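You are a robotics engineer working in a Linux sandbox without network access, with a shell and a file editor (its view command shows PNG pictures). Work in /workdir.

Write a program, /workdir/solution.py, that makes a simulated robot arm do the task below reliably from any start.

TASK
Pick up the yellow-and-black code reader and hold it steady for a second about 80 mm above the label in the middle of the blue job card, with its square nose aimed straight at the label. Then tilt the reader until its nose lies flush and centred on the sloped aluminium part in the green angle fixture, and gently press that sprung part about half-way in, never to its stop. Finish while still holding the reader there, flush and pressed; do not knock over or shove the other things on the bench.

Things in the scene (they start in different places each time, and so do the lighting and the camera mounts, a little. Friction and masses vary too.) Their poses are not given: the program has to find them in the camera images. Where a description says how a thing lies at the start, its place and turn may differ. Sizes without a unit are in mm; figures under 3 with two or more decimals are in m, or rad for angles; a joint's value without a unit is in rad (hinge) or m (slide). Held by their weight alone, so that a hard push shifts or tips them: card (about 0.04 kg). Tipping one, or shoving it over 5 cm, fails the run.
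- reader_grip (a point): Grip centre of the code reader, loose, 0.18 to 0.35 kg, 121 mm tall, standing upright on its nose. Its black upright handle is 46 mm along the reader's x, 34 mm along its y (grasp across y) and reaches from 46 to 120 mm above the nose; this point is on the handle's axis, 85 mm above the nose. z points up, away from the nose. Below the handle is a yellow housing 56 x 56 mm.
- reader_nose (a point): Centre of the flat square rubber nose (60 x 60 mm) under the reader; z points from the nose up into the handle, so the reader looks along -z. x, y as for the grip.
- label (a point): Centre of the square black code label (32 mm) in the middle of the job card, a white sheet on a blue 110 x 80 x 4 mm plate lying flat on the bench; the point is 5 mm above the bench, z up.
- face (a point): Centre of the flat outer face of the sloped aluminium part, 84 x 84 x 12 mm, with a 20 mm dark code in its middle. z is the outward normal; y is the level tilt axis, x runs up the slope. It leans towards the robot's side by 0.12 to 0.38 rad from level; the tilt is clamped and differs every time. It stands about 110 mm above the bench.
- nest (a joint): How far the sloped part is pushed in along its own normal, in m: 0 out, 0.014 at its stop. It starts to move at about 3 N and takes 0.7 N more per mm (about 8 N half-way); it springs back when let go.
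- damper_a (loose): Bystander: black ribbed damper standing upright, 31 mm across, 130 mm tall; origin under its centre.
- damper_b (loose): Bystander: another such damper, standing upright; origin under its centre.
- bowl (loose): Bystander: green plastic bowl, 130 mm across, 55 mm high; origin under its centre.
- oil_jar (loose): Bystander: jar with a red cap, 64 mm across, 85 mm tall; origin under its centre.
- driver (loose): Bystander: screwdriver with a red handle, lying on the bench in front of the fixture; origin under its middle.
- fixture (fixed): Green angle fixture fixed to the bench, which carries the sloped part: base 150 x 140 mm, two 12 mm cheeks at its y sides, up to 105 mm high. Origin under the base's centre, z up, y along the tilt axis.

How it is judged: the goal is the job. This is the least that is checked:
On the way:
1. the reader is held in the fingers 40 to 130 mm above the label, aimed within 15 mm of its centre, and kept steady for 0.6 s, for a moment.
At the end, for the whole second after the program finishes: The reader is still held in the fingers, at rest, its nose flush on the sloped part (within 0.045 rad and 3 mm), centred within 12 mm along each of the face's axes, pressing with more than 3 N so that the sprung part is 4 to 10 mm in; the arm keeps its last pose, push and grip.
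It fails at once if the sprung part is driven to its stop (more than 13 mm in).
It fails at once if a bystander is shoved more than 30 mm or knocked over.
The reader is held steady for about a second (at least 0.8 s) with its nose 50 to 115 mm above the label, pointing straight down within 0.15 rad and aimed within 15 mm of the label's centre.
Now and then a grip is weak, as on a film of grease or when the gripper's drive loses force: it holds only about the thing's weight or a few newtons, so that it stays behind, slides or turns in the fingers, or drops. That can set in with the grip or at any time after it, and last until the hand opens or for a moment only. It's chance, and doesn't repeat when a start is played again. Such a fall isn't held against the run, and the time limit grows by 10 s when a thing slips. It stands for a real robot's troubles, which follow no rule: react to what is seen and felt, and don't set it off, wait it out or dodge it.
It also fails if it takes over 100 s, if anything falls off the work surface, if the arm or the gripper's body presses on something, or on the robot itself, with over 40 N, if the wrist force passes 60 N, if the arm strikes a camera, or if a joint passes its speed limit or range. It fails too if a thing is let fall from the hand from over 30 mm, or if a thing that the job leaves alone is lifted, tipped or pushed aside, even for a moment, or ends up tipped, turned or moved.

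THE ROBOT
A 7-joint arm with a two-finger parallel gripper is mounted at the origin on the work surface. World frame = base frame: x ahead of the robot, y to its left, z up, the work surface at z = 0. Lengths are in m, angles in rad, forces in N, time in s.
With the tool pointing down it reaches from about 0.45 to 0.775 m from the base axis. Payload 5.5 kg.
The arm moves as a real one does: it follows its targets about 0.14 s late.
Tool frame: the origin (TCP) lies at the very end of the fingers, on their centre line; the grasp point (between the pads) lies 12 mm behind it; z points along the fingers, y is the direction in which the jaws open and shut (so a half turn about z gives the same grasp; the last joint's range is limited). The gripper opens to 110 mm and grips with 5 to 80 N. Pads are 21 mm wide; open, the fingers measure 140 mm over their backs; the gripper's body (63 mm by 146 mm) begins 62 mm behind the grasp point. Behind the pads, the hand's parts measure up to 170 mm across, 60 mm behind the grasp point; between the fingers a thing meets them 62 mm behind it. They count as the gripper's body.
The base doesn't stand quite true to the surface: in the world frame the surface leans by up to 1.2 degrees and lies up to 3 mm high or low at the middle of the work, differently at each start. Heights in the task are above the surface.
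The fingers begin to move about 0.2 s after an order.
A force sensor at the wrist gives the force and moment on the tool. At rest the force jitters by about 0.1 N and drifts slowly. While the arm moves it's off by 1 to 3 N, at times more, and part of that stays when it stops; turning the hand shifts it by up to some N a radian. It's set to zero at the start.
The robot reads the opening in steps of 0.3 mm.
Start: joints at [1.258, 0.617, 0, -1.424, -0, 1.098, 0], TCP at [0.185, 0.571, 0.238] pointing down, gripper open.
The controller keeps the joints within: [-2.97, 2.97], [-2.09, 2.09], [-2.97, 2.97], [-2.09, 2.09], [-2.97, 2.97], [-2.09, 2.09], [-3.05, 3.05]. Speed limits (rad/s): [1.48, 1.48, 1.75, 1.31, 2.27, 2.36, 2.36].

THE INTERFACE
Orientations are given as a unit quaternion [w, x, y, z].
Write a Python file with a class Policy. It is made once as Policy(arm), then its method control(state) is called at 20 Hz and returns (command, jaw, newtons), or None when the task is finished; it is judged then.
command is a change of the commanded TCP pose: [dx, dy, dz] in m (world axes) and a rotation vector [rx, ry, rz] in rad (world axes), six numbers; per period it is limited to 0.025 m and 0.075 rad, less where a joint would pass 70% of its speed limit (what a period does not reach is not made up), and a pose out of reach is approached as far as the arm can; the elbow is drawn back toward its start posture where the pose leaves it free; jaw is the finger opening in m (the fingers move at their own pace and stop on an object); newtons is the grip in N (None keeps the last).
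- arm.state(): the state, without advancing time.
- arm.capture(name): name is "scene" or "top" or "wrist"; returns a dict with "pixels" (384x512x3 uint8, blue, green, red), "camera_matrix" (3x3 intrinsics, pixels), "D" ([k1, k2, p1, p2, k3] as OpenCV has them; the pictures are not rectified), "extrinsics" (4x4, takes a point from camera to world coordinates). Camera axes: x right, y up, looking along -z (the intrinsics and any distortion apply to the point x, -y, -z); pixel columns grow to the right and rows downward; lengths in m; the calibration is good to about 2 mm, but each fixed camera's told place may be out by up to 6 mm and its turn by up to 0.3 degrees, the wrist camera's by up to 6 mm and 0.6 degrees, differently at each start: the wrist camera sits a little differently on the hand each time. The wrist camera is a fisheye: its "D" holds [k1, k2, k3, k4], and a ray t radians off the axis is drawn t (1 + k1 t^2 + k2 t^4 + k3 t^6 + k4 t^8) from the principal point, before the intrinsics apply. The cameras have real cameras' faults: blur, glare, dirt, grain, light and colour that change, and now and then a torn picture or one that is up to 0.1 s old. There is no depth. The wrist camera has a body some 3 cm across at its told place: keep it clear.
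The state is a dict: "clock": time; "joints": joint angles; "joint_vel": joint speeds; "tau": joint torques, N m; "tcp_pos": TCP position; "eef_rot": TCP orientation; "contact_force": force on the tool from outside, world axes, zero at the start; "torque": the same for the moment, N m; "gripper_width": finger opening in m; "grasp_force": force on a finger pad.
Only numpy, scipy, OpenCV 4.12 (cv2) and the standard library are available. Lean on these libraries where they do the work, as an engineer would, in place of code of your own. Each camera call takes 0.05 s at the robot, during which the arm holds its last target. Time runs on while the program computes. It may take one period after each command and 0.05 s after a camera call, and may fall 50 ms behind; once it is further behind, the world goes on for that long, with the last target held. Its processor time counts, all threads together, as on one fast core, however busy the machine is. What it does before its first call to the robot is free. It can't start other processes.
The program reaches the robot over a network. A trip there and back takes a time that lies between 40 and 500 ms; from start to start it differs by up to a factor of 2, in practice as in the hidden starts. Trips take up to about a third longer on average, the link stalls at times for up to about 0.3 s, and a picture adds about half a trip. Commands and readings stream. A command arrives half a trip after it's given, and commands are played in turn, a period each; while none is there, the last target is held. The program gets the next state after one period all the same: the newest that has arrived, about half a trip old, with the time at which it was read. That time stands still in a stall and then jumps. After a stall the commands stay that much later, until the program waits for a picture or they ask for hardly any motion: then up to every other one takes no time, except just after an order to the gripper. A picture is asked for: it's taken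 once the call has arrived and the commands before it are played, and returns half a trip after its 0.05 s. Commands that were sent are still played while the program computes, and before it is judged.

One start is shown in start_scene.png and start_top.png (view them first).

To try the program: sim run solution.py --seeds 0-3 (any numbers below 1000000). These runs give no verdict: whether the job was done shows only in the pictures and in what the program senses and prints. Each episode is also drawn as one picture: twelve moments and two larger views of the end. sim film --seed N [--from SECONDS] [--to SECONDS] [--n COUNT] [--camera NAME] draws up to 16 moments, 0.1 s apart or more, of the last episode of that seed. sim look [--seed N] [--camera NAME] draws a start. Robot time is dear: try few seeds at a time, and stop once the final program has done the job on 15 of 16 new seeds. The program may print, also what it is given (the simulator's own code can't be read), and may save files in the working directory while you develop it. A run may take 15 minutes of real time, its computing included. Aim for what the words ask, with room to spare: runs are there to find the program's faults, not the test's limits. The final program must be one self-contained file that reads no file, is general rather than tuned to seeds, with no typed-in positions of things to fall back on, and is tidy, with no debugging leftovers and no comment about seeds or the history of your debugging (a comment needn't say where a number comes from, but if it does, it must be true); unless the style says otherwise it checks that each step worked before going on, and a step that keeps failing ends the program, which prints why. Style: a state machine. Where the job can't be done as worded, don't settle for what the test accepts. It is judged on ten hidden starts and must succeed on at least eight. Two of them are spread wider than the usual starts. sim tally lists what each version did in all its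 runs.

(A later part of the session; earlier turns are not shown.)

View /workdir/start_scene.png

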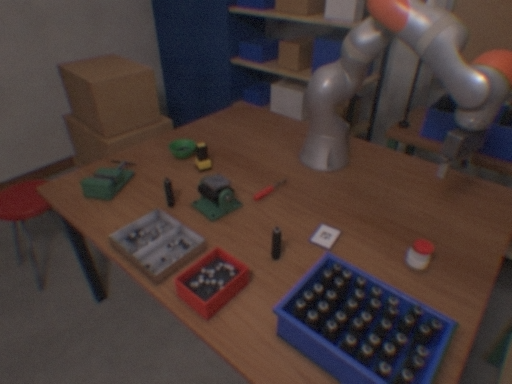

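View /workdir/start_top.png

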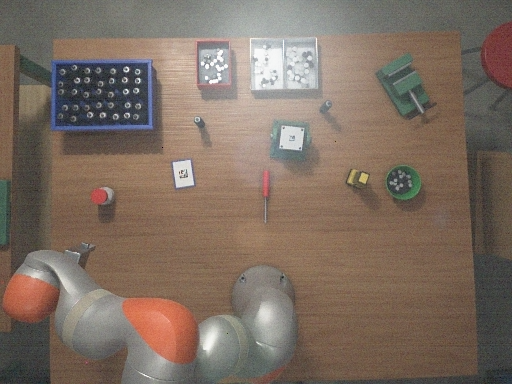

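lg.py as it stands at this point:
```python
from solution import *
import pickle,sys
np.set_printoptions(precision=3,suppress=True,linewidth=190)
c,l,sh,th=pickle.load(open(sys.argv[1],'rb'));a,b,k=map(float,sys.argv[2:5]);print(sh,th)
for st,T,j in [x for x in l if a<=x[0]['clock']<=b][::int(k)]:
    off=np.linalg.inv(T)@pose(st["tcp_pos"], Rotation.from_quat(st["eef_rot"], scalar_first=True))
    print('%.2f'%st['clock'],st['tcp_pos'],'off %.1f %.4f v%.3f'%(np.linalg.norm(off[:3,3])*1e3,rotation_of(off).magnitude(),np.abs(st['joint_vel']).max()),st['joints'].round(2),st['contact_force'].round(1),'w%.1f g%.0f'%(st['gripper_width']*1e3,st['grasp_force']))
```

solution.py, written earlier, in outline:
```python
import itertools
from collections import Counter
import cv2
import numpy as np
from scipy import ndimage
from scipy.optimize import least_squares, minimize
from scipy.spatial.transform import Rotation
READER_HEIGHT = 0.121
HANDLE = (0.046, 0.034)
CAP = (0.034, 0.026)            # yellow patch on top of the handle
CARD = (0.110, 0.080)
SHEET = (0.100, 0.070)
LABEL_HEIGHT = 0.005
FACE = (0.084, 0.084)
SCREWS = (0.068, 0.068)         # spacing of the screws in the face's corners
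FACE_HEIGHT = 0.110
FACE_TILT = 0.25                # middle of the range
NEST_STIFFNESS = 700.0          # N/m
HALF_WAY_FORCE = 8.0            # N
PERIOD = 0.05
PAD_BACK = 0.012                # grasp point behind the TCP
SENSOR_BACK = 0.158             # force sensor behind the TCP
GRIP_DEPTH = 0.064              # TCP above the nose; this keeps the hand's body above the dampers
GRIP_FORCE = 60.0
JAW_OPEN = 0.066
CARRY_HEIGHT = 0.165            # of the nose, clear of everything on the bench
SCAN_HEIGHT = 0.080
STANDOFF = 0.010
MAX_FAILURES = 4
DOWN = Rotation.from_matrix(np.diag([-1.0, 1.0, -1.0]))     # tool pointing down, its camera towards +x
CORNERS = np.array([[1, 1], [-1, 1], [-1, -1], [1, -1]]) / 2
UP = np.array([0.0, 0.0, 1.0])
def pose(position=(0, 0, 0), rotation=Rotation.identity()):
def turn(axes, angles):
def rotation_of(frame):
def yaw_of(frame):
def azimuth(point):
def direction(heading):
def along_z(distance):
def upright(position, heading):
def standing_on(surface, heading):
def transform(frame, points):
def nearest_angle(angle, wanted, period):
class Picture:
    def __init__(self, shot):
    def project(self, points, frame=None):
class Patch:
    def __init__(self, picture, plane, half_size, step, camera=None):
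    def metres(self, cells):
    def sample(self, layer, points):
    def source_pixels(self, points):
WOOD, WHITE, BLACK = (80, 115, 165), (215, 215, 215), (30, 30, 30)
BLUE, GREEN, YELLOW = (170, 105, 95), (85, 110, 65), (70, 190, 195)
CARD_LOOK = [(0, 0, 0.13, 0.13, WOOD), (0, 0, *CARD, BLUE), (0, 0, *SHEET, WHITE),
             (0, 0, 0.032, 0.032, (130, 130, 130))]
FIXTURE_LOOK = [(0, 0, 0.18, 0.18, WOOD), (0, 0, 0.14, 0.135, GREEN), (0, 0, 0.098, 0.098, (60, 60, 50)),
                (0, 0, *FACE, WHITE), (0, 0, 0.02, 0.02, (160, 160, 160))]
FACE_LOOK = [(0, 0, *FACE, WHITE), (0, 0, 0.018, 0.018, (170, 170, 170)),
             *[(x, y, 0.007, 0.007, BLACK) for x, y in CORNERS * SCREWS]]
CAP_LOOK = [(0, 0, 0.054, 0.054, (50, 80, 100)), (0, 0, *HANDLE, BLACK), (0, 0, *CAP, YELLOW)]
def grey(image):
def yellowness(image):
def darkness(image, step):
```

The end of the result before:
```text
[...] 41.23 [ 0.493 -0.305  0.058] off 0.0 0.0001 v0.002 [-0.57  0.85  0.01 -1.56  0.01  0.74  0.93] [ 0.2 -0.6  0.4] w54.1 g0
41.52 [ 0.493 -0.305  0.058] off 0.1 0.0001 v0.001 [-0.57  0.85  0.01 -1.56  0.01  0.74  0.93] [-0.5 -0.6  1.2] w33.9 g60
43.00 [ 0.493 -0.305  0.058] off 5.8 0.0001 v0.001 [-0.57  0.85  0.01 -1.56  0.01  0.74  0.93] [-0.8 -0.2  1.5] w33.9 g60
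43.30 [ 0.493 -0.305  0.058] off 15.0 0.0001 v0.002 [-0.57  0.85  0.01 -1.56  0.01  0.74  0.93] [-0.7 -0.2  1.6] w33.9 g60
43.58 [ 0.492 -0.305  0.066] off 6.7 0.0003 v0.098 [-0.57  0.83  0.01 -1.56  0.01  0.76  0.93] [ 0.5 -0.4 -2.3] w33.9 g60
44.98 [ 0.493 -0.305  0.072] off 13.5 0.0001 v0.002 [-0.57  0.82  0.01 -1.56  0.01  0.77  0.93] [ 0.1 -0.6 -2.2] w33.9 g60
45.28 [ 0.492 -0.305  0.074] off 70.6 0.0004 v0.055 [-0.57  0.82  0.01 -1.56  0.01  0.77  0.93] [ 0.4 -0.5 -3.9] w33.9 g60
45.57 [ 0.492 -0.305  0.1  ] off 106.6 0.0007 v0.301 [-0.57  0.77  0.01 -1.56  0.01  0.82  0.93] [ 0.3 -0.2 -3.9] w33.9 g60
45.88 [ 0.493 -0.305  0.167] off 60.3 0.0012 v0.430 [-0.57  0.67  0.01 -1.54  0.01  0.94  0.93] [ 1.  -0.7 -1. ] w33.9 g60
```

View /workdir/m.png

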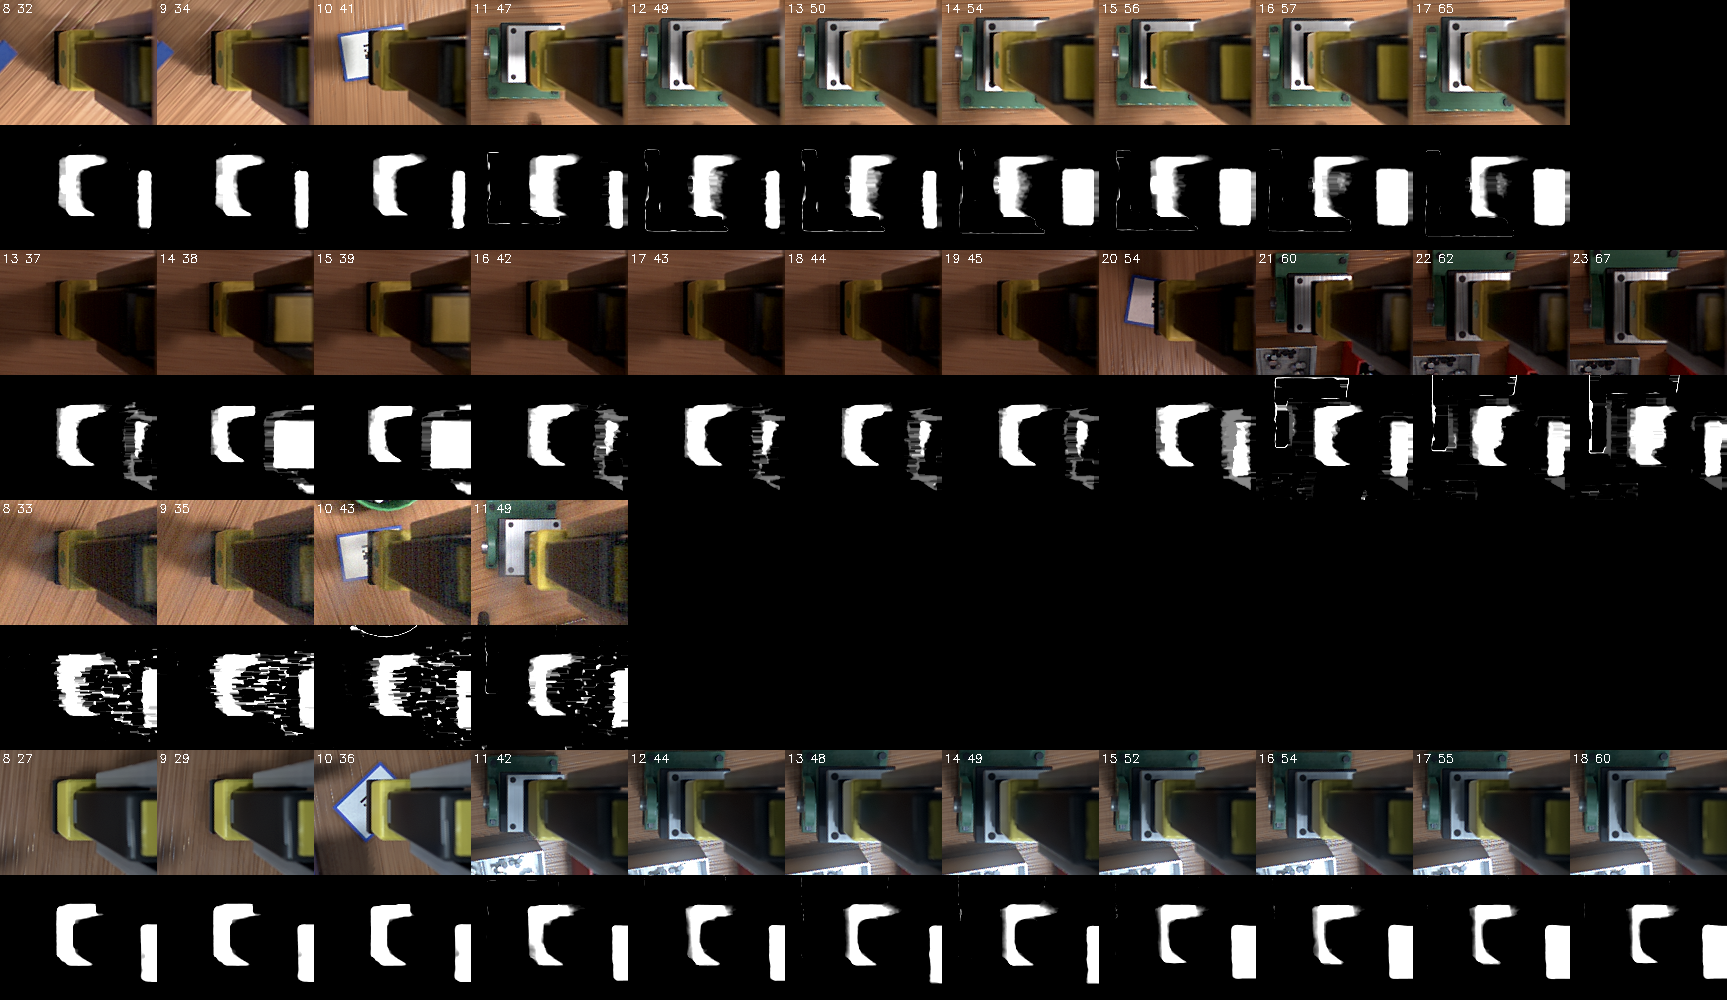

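```bash
cd /workdir; cat > t6.py <<'E'
from solution import *
import pickle,sys,glob
np.set_printoptions(precision=3,suppress=True,linewidth=150)
def tool(st): return pose(st["tcp_pos"], Rotation.from_quat(st["eef_rot"], scalar_first=True))
NOSE_BOX=box(0.059,0.059,0,-0.010)
class HV(HandView):
    def __init__(s,p,c,t,lam,sig,k):
        super().__init__(p,c,t); s.lam=lam
        image = cv2.GaussianBlur(s.patch.image, (0, 0), 1.2)
        yellow = yellowness(image) / (grey(image) + 20)
        high, ground = np.percentile(yellow, 96), np.median(yellow)
        s.seen = np.clip(3 * (yellow - ground) / max(high - ground, 0.2) - 0.9, 0, 1).astype(np.float32)
        L=np.log(np.maximum(image[...,1:].mean(axis=-1),0)+8)
        s.edges=np.tanh(k*(L-cv2.GaussianBlur(L,(0,0),sig)))
    def overlap(s,seat):
        nose = nose_in_tool(seat)
        n,housing, handle, cap = (s.outline(transform(nose, part)) for part in (NOSE_BOX,HOUSING_BOX, HANDLE_BOX, CAP_BOX))
        canvas = np.full(s.seen.shape,128, np.uint8)
        for polygon, value in [(n,0),(housing, 255), *[(f,128) for f,_ in s.fingers], (handle, 0), (cap, 255)]:
            cv2.fillConvexPoly(canvas, polygon, value, cv2.LINE_AA, 4)
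        d = (canvas.astype(np.float32)-128) / 127; y=np.maximum(d,0)
        return 2 * np.vdot(y, s.seen) / (y.sum() + s.seen.sum() + 1)*(1-s.lam)+s.lam*np.vdot(d,s.edges)/1500
D=[pickle.load(open(f,'rb')) for f in sorted(glob.glob('data/r*.pkl'))]
for lam,sig,k in eval(sys.argv[1]):
  print('==',lam,sig,k)
  for c,l,sh,th in D:
    S=Survey(); S.shared=sh; s0=None; out=''; last=0
    for i,(n,cap,st) in enumerate(c):
        if n=='wrist' and 0.025<st['gripper_width']<0.04:
            P=Picture(cap);V=HV(P,S.camera(P),tool(st),lam,sig,k)
            if any(x[0]['gripper_width']>0.045 for x in l if last<x[0]['clock']<st['clock']):
                s0=V.fit(np.arange(-0.016, 0.017, 0.004), [0.0], [0.0])[0]; out+=' |x%.1f'%(s0[0]*1e3)
            last=st['clock']
            s,o=V.fit(s0[:1], np.arange(-0.018, 0.06, 0.004), np.arange(-0.6, 0.61, 0.075))
            out+=' (%.0f %.0f o%.0f d%.0f)'%(s[1]*1e3,s[2]*100,o*100,100*(o-V.overlap(s0)))
    print(out)
E
python3 t6.py "[(0.5,3,6),(0.8,3,6),(1,3,6),(0.7,4,3)]"; python3 lg.py data/r214071673.pkl 56 67 3
```

```text
== 0.5 3 6
 |x0.6 (-0 0 o105 d0) (-0 0 o104 d0) (-0 0 o100 d0) (-0 0 o99 d0) (-0 0 o101 d0)
 |x0.0 (0 0 o103 d2) (0 0 o103 d3) (0 1 o94 d6) (0 1 o90 d5) (1 0 o92 d3)
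 |x-0.4 (-0 0 o107 d0) (-0 0 o107 d0) (-1 1 o108 d1) (-1 1 o89 d1) (-0 0 o92 d-0) (-2 0 o89 d12) (-3 0 o89 d13) |x-4.2 (-2 3 o93 d7) (-2 3 o92 d9) (-2 3 o94 d8) (-2 3 o93 d7)
 |x0.6 (0 0 o85 d0) (0 0 o84 d0) (-0 1 o80 d2) (0 1 o80 d5) (1 1 o75 d5) (1 1 o75 d5) |x-8.0 (0 1 o77 d4) (0 2 o79 d5) (0 1 o78 d5) (0 1 o78 d4)
 |x0.4 (-1 2 o78 d5) (-0 2 o79 d5) (-1 2 o80 d8) (-0 2 o86 d8)
 |x-0.1 (1 1 o88 d2) (14 1 o116 d51) (14 1 o116 d51) |x0.0 (0 1 o87 d1) (0 0 o88 d1) (1 1 o88 d2) (14 1 o116 d52) (14 1 o116 d52) |x-0.1 (0 1 o87 d2) (0 1 o88 d2) (0 1 o87 d2) (0 1 o88 d2) (-0 2 o97 d5) (-1 1 o90 d2) (-0 1 o87 d1) (-1 1 o86 d2)
== 0.8 3 6
 |x0.6 (-0 0 o112 d1) (-1 1 o110 d0) (-0 0 o104 d1) (-0 0 o104 d1) (-0 0 o106 d1)
 |x0.0 (0 0 o111 d3) (0 1 o109 d3) (0 1 o97 d9) (0 1 o96 d6) (1 0 o100 d4)
 |x-0.4 (-0 0 o115 d0) (-0 1 o114 d1) (-1 1 o116 d1) (-1 1 o87 d2) (-0 -0 o94 d-0) (-2 0 o91 d16) (-3 1 o91 d19) |x-4.2 (-2 3 o97 d10) (-2 3 o94 d13) (-2 3 o98 d11) (-2 3 o97 d10)
 |x0.6 (-0 0 o89 d0) (-0 0 o87 d0) (-6 -2 o79 d-1) (0 1 o82 d7) (1 1 o80 d6) (1 0 o79 d6) |x-8.0 (0 1 o78 d6) (-0 1 o78 d6) (1 1 o79 d6) (0 1 o78 d5)
 |x0.4 (-1 2 o75 d6) (-0 2 o77 d6) (-1 2 o81 d11) (-0 2 o86 d11)
 |x-0.1 (0 1 o100 d2) (14 1 o132 d69) (14 1 o132 d69) |x0.0 (0 1 o100 d2) (0 1 o101 d2) (0 1 o101 d2) (14 1 o132 d71) (14 1 o132 d70) |x-0.2 (0 1 o99 d2) (0 1 o99 d2) (0 1 o100 d3) (0 1 o100 d3) (-1 2 o111 d7) (-1 1 o96 d3) (-0 1 o95 d2) (-1 1 o96 d2)
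== 1 3 6
 |x0.6 (-0 0 o116 d1) (-0 0 o115 d1) (-0 0 o107 d1) (-0 1 o107 d1) (-0 0 o110 d1)
 |x0.1 (0 0 o116 d2) (0 0 o114 d4) (0 1 o99 d10) (0 1 o100 d7) (0 0 o105 d5)
 |x-0.4 (-0 0 o121 d1) (-0 0 o120 d1) (-1 1 o121 d2) (-1 1 o86 d2) (0 -0 o95 d-0) (-2 0 o93 d19) (-3 1 o93 d22) |x-4.1 (-2 3 o99 d12) (18 -22 o70 d-10) (-2 3 o100 d14) (-2 3 o99 d11)
 |x0.6 (-0 0 o91 d0) (-0 0 o89 d0) (-6 -2 o83 d3) (0 1 o84 d8) (1 1 o82 d7) (1 1 o82 d6) |x-8.0 (0 1 o78 d7) (-0 2 o78 d7) (1 1 o80 d7) (2 -30 o74 d2)
 |x0.5 (3 4 o69 d2) (-0 2 o76 d6) (-1 2 o82 d12) (-0 2 o87 d13)
 |x-0.1 (0 1 o108 d3) (14 1 o142 d82) (14 1 o143 d81) |x0.1 (0 1 o108 d2) (0 1 o110 d2) (0 1 o110 d3) (15 1 o141 d82) (15 1 o141 d82) |x-0.2 (0 1 o108 d2) (0 1 o107 d3) (0 1 o108 d3) (0 1 o109 d3) (-1 2 o121 d8) (-1 1 o101 d4) (-1 1 o101 d2) (-23 -40 o107 d8)
== 0.7 4 3
 |x0.6 (-0 0 o98 d0) (-1 1 o97 d0) (-0 1 o94 d0) (-0 1 o93 d0) (-0 0 o95 d0)
 |x0.0 (0 0 o101 d2) (0 0 o100 d2) (-0 2 o91 d7) (0 1 o91 d4) (0 0 o95 d2)
 |x-0.4 (-0 0 o105 d0) (-0 0 o104 d0) (-1 1 o103 d2) (-1 1 o83 d2) (-0 0 o88 d0) (-2 0 o83 d12) (-3 1 o84 d14) |x-3.9 (-1 3 o91 d8) (-1 3 o88 d10) (-1 3 o92 d9) (-1 3 o90 d8)
 |x0.6 (0 0 o79 d0) (0 0 o79 d0) (-6 -1 o71 d-0) (-0 1 o77 d5) (1 1 o75 d4) (1 1 o75 d4) |x-7.8 (0 1 o76 d5) (0 1 o77 d6) (1 1 o77 d5) (1 1 o76 d5)
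 |x0.4 (-1 2 o69 d5) (-0 2 o70 d5) (-1 3 o72 d8) (-0 2 o76 d8)
 |x-0.2 (-0 1 o87 d2) (14 1 o118 d55) (14 1 o118 d54) |x-0.2 (-0 1 o86 d1) (-0 1 o87 d1) (-0 1 o87 d1) (14 1 o118 d55) (14 1 o118 d55) |x-0.2 (-0 1 o86 d2) (-0 1 o87 d2) (-0 1 o87 d2) (-0 1 o87 d2) (-1 2 o98 d6) (-1 1 o86 d3) (-1 1 o85 d2) (-1 1 o86 d2)
[ 0.001  0.001 -0.001  0.002  0.002  0.007 -0.001 -0.006  0.004  0.     0.     0.     0.    -0.     0.   ] {'face': array([ 0.076,  0.007, -0.05 ,  0.114,  0.314]), 'card': array([-0.117, -0.181,  0.113]), 'reader': array([0.031, 0.345, 0.746])}
56.04 [0.602 0.01  0.188] off 9.8 0.0019 v0.002 [ 0.04  0.54 -0.02 -1.75 -0.04  0.55 -1.46] [ 0.2 -0.1 -2.5] w34.2 g59
56.15 [0.602 0.01  0.188] off 9.8 0.0020 v0.002 [ 0.04  0.54 -0.02 -1.75 -0.04  0.55 -1.46] [ 0.2  0.1 -2.4] w34.2 g59
56.27 [0.602 0.009 0.188] off 8.7 0.0021 v0.049 [ 0.04  0.54 -0.02 -1.75 -0.04  0.55 -1.47] [ 0.1  0.7 -2.1] w34.2 g59
56.39 [0.603 0.005 0.185] off 4.2 0.0020 v0.081 [ 0.03  0.54 -0.01 -1.75 -0.04  0.54 -1.47] [ 0.3 -0.  -2.8] w34.2 g59
57.21 [0.603 0.001 0.183] off 0.2 0.0019 v0.001 [ 0.02  0.55 -0.01 -1.75 -0.03  0.54 -1.48] [ 0.1 -0.1 -2.3] w34.2 g59
57.40 [0.603 0.001 0.183] off 0.2 0.0019 v0.001 [ 0.02  0.55 -0.01 -1.75 -0.03  0.54 -1.48] [ 0.2 -0.  -2.3] w34.2 g59
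57.52 [0.603 0.001 0.183] off 0.2 0.0019 v0.002 [ 0.02  0.55 -0.01 -1.75 -0.03  0.54 -1.48] [ 0.2 -0.1 -2.2] w34.2 g59
57.71 [0.603 0.001 0.183] off 0.3 0.0020 v0.002 [ 0.02  0.55 -0.01 -1.75 -0.03  0.54 -1.48] [ 0.3  0.  -2.4] w34.2 g59
57.83 [0.603 0.001 0.183] off 1.4 0.0019 v0.003 [ 0.02  0.55 -0.01 -1.75 -0.03  0.54 -1.48] [ 0.2 -0.  -2.4] w34.2 g59
57.97 [0.603 0.001 0.183] off 2.7 0.0020 v0.003 [ 0.02  0.55 -0.01 -1.75 -0.03  0.54 -1.48] [ 0.3 -0.1 -2.2] w34.2 g59
58.11 [0.603 0.001 0.183] off 3.8 0.0019 v0.003 [ 0.02  0.55 -0.01 -1.75 -0.03  0.54 -1.49] [ 0.1 -0.1 -2.2] w34.2 g59
58.30 [0.604 0.001 0.183] off 4.1 0.0019 v0.013 [ 0.02  0.55 -0.02 -1.75 -0.03  0.54 -1.49] [ 0.2 -0.2 -2.2] w34.2 g59
58.46 [0.604 0.001 0.182] off 4.3 0.0019 v0.014 [ 0.02  0.55 -0.02 -1.75 -0.03  0.53 -1.49] [ 0.  -0.1 -2.3] w34.2 g59
58.58 [0.604 0.001 0.181] off 4.6 0.0019 v0.017 [ 0.02  0.55 -0.02 -1.75 -0.03  0.53 -1.49] [ 0.4 -0.2 -2.3] w34.2 g59
58.74 [0.605 0.001 0.179] off 4.5 0.0020 v0.016 [ 0.02  0.55 -0.02 -1.75 -0.03  0.53 -1.49] [ 0.3  0.2 -2.1] w34.2 g59
58.88 [0.605 0.001 0.178] off 4.6 0.0020 v0.015 [ 0.02  0.56 -0.02 -1.75 -0.03  0.53 -1.49] [ 0.2  0.1 -1.9] w34.2 g59
59.02 [0.605 0.001 0.177] off 4.6 0.0019 v0.016 [ 0.02  0.56 -0.02 -1.75 -0.03  0.53 -1.49] [-0.1  0.  -2.1] w34.2 g59
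59.17 [0.606 0.001 0.176] off 4.7 0.0019 v0.017 [ 0.02  0.56 -0.02 -1.75 -0.03  0.52 -1.49] [ 0.1  0.  -2. ] w34.2 g59
59.35 [0.606 0.001 0.175] off 4.5 0.0019 v0.016 [ 0.02  0.56 -0.02 -1.75 -0.03  0.52 -1.49] [-1.4 -0.1  0.1] w33.9 g59
59.50 [0.606 0.001 0.174] off 4.5 0.0019 v0.015 [ 0.03  0.57 -0.02 -1.75 -0.03  0.52 -1.49] [-1.8 -0.   0.7] w33.9 g59
59.62 [0.607 0.001 0.173] off 4.6 0.0019 v0.016 [ 0.03  0.57 -0.02 -1.75 -0.03  0.52 -1.49] [-1.9 -0.   1.3] w33.9 g59
59.74 [0.607 0.001 0.172] off 4.2 0.0019 v0.018 [ 0.03  0.57 -0.02 -1.75 -0.03  0.52 -1.49] [-2.3 -0.1  2. ] w33.9 g59
59.95 [0.607 0.001 0.171] off 2.7 0.0019 v0.015 [ 0.03  0.57 -0.02 -1.74 -0.03  0.51 -1.49] [-3.1 -0.4  2.9] w33.9 g59
60.06 [0.608 0.001 0.17 ] off 1.9 0.0019 v0.018 [ 0.03  0.58 -0.02 -1.74 -0.03  0.51 -1.49] [-3.4 -0.3  3.5] w33.9 g59
60.23 [0.608 0.001 0.169] off 0.9 0.0019 v0.012 [ 0.03  0.58 -0.02 -1.74 -0.03  0.51 -1.49] [-3.9 -0.3  4.1] w33.9 g59
60.38 [0.608 0.001 0.168] off 0.4 0.0019 v0.004 [ 0.03  0.58 -0.02 -1.74 -0.03  0.51 -1.49] [-4.1 -0.3  4.4] w33.9 g59
60.53 [0.608 0.001 0.168] off 0.2 0.0019 v0.002 [ 0.03  0.58 -0.02 -1.74 -0.03  0.51 -1.49] [-4.2 -0.2  4.6] w33.9 g59
60.66 [0.608 0.001 0.168] off 0.1 0.0019 v0.002 [ 0.03  0.58 -0.02 -1.74 -0.03  0.51 -1.49] [-4.2 -0.1  4.6] w33.9 g59
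60.83 [0.608 0.001 0.168] off 0.1 0.0019 v0.002 [ 0.03  0.58 -0.02 -1.74 -0.03  0.51 -1.49] [-4.3 -0.1  4.6] w33.9 g59
60.98 [0.608 0.001 0.168] off 0.2 0.0019 v0.001 [ 0.03  0.58 -0.02 -1.74 -0.03  0.51 -1.49] [-4.3 -0.3  4.8] w33.9 g59
61.14 [0.608 0.001 0.168] off 0.3 0.0066 v0.002 [ 0.03  0.58 -0.02 -1.74 -0.03  0.51 -1.49] [-4.3 -0.3  4.6] w33.9 g59
61.27 [0.608 0.001 0.168] off 0.4 0.0084 v0.002 [ 0.03  0.58 -0.02 -1.74 -0.03  0.51 -1.49] [-4.3 -0.1  4.7] w33.9 g59
61.39 [0.608 0.001 0.168] off 0.4 0.0085 v0.002 [ 0.03  0.58 -0.02 -1.74 -0.03  0.51 -1.49] [-4.3 -0.4  4.7] w33.9 g59
61.60 [0.608 0.001 0.168] off 0.3 0.0062 v0.064 [ 0.03  0.58 -0.02 -1.75 -0.03  0.51 -1.49] [-4.1 -0.6  4.7] w33.9 g59
61.72 [0.608 0.001 0.168] off 0.1 0.0027 v0.029 [ 0.03  0.58 -0.02 -1.75 -0.03  0.5  -1.49] [-3.9 -0.8  4.6] w33.9 g59
61.87 [0.608 0.001 0.168] off 0.1 0.0019 v0.003 [ 0.03  0.58 -0.02 -1.75 -0.03  0.5  -1.48] [-4.  -0.9  4.5] w33.9 g59
62.06 [0.608 0.001 0.168] off 0.1 0.0019 v0.002 [ 0.03  0.58 -0.02 -1.75 -0.03  0.5  -1.48] [-4.1 -0.8  4.4] w33.9 g59
62.19 [0.608 0.001 0.168] off 0.4 0.0051 v0.002 [ 0.03  0.58 -0.02 -1.75 -0.03  0.5  -1.48] [-4.1 -0.8  4.4] w33.9 g59
62.33 [0.608 0.001 0.168] off 0.5 0.0065 v0.002 [ 0.03  0.58 -0.02 -1.75 -0.03  0.5  -1.49] [-4.1 -0.7  4.4] w33.9 g59
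62.47 [0.608 0.001 0.168] off 0.5 0.0065 v0.001 [ 0.03  0.58 -0.02 -1.75 -0.03  0.5  -1.49] [-4.  -0.7  4.5] w33.9 g59
62.64 [0.608 0.001 0.168] off 0.5 0.0059 v0.030 [ 0.03  0.58 -0.02 -1.75 -0.03  0.5  -1.49] [-4.2 -0.8  4.6] w33.9 g59
62.80 [0.608 0.001 0.167] off 0.1 0.0023 v0.032 [ 0.03  0.58 -0.02 -1.76 -0.03  0.49 -1.49] [-4.2 -1.   4.7] w33.9 g59
62.94 [0.608 0.001 0.167] off 0.1 0.0018 v0.004 [ 0.03  0.58 -0.02 -1.76 -0.03  0.49 -1.49] [-4.3 -1.1  4.8] w33.9 g59
63.10 [0.608 0.001 0.167] off 0.1 0.0018 v0.001 [ 0.03  0.58 -0.02 -1.76 -0.03  0.49 -1.49] [-4.4 -1.1  4.7] w33.9 g59
63.24 [0.608 0.001 0.167] off 0.1 0.0025 v0.002 [ 0.03  0.58 -0.02 -1.76 -0.03  0.49 -1.49] [-4.3 -1.   4.7] w33.9 g59
63.39 [0.608 0.001 0.167] off 0.3 0.0064 v0.001 [ 0.03  0.58 -0.02 -1.76 -0.03  0.49 -1.49] [-4.3 -0.7  4.8] w33.9 g59
63.52 [0.608 0.001 0.167] off 0.3 0.0065 v0.001 [ 0.03  0.58 -0.02 -1.76 -0.03  0.49 -1.49] [-4.3 -0.8  4.8] w33.9 g59
63.60 [0.608 0.001 0.167] off 0.3 0.0064 v0.002 [ 0.03  0.58 -0.02 -1.76 -0.03  0.49 -1.49] [-4.3 -0.7  4.7] w33.9 g59
63.85 [0.607 0.001 0.167] off 0.1 0.0026 v0.038 [ 0.03  0.57 -0.02 -1.76 -0.03  0.48 -1.49] [-4.1 -1.   4.6] w33.9 g59
63.99 [0.607 0.001 0.167] off 0.1 0.0019 v0.006 [ 0.03  0.57 -0.02 -1.76 -0.03  0.48 -1.49] [-4.1 -0.9  4.7] w33.9 g59
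64.16 [0.607 0.001 0.167] off 0.1 0.0019 v0.001 [ 0.03  0.57 -0.02 -1.76 -0.03  0.48 -1.49] [-4.1 -1.   4.7] w33.9 g59
64.29 [0.607 0.001 0.167] off 0.1 0.0019 v0.002 [ 0.03  0.57 -0.02 -1.76 -0.03  0.48 -1.49] [-4.1 -0.8  4.6] w33.9 g59
65.03 [0.607 0.001 0.167] off 0.1 0.0019 v0.002 [ 0.03  0.57 -0.02 -1.76 -0.03  0.48 -1.49] [-4.  -0.6  4.6] w33.9 g59
65.13 [0.607 0.001 0.167] off 0.1 0.0019 v0.001 [ 0.03  0.57 -0.02 -1.76 -0.03  0.48 -1.49] [-4.1 -0.5  4.6] w33.9 g59
```

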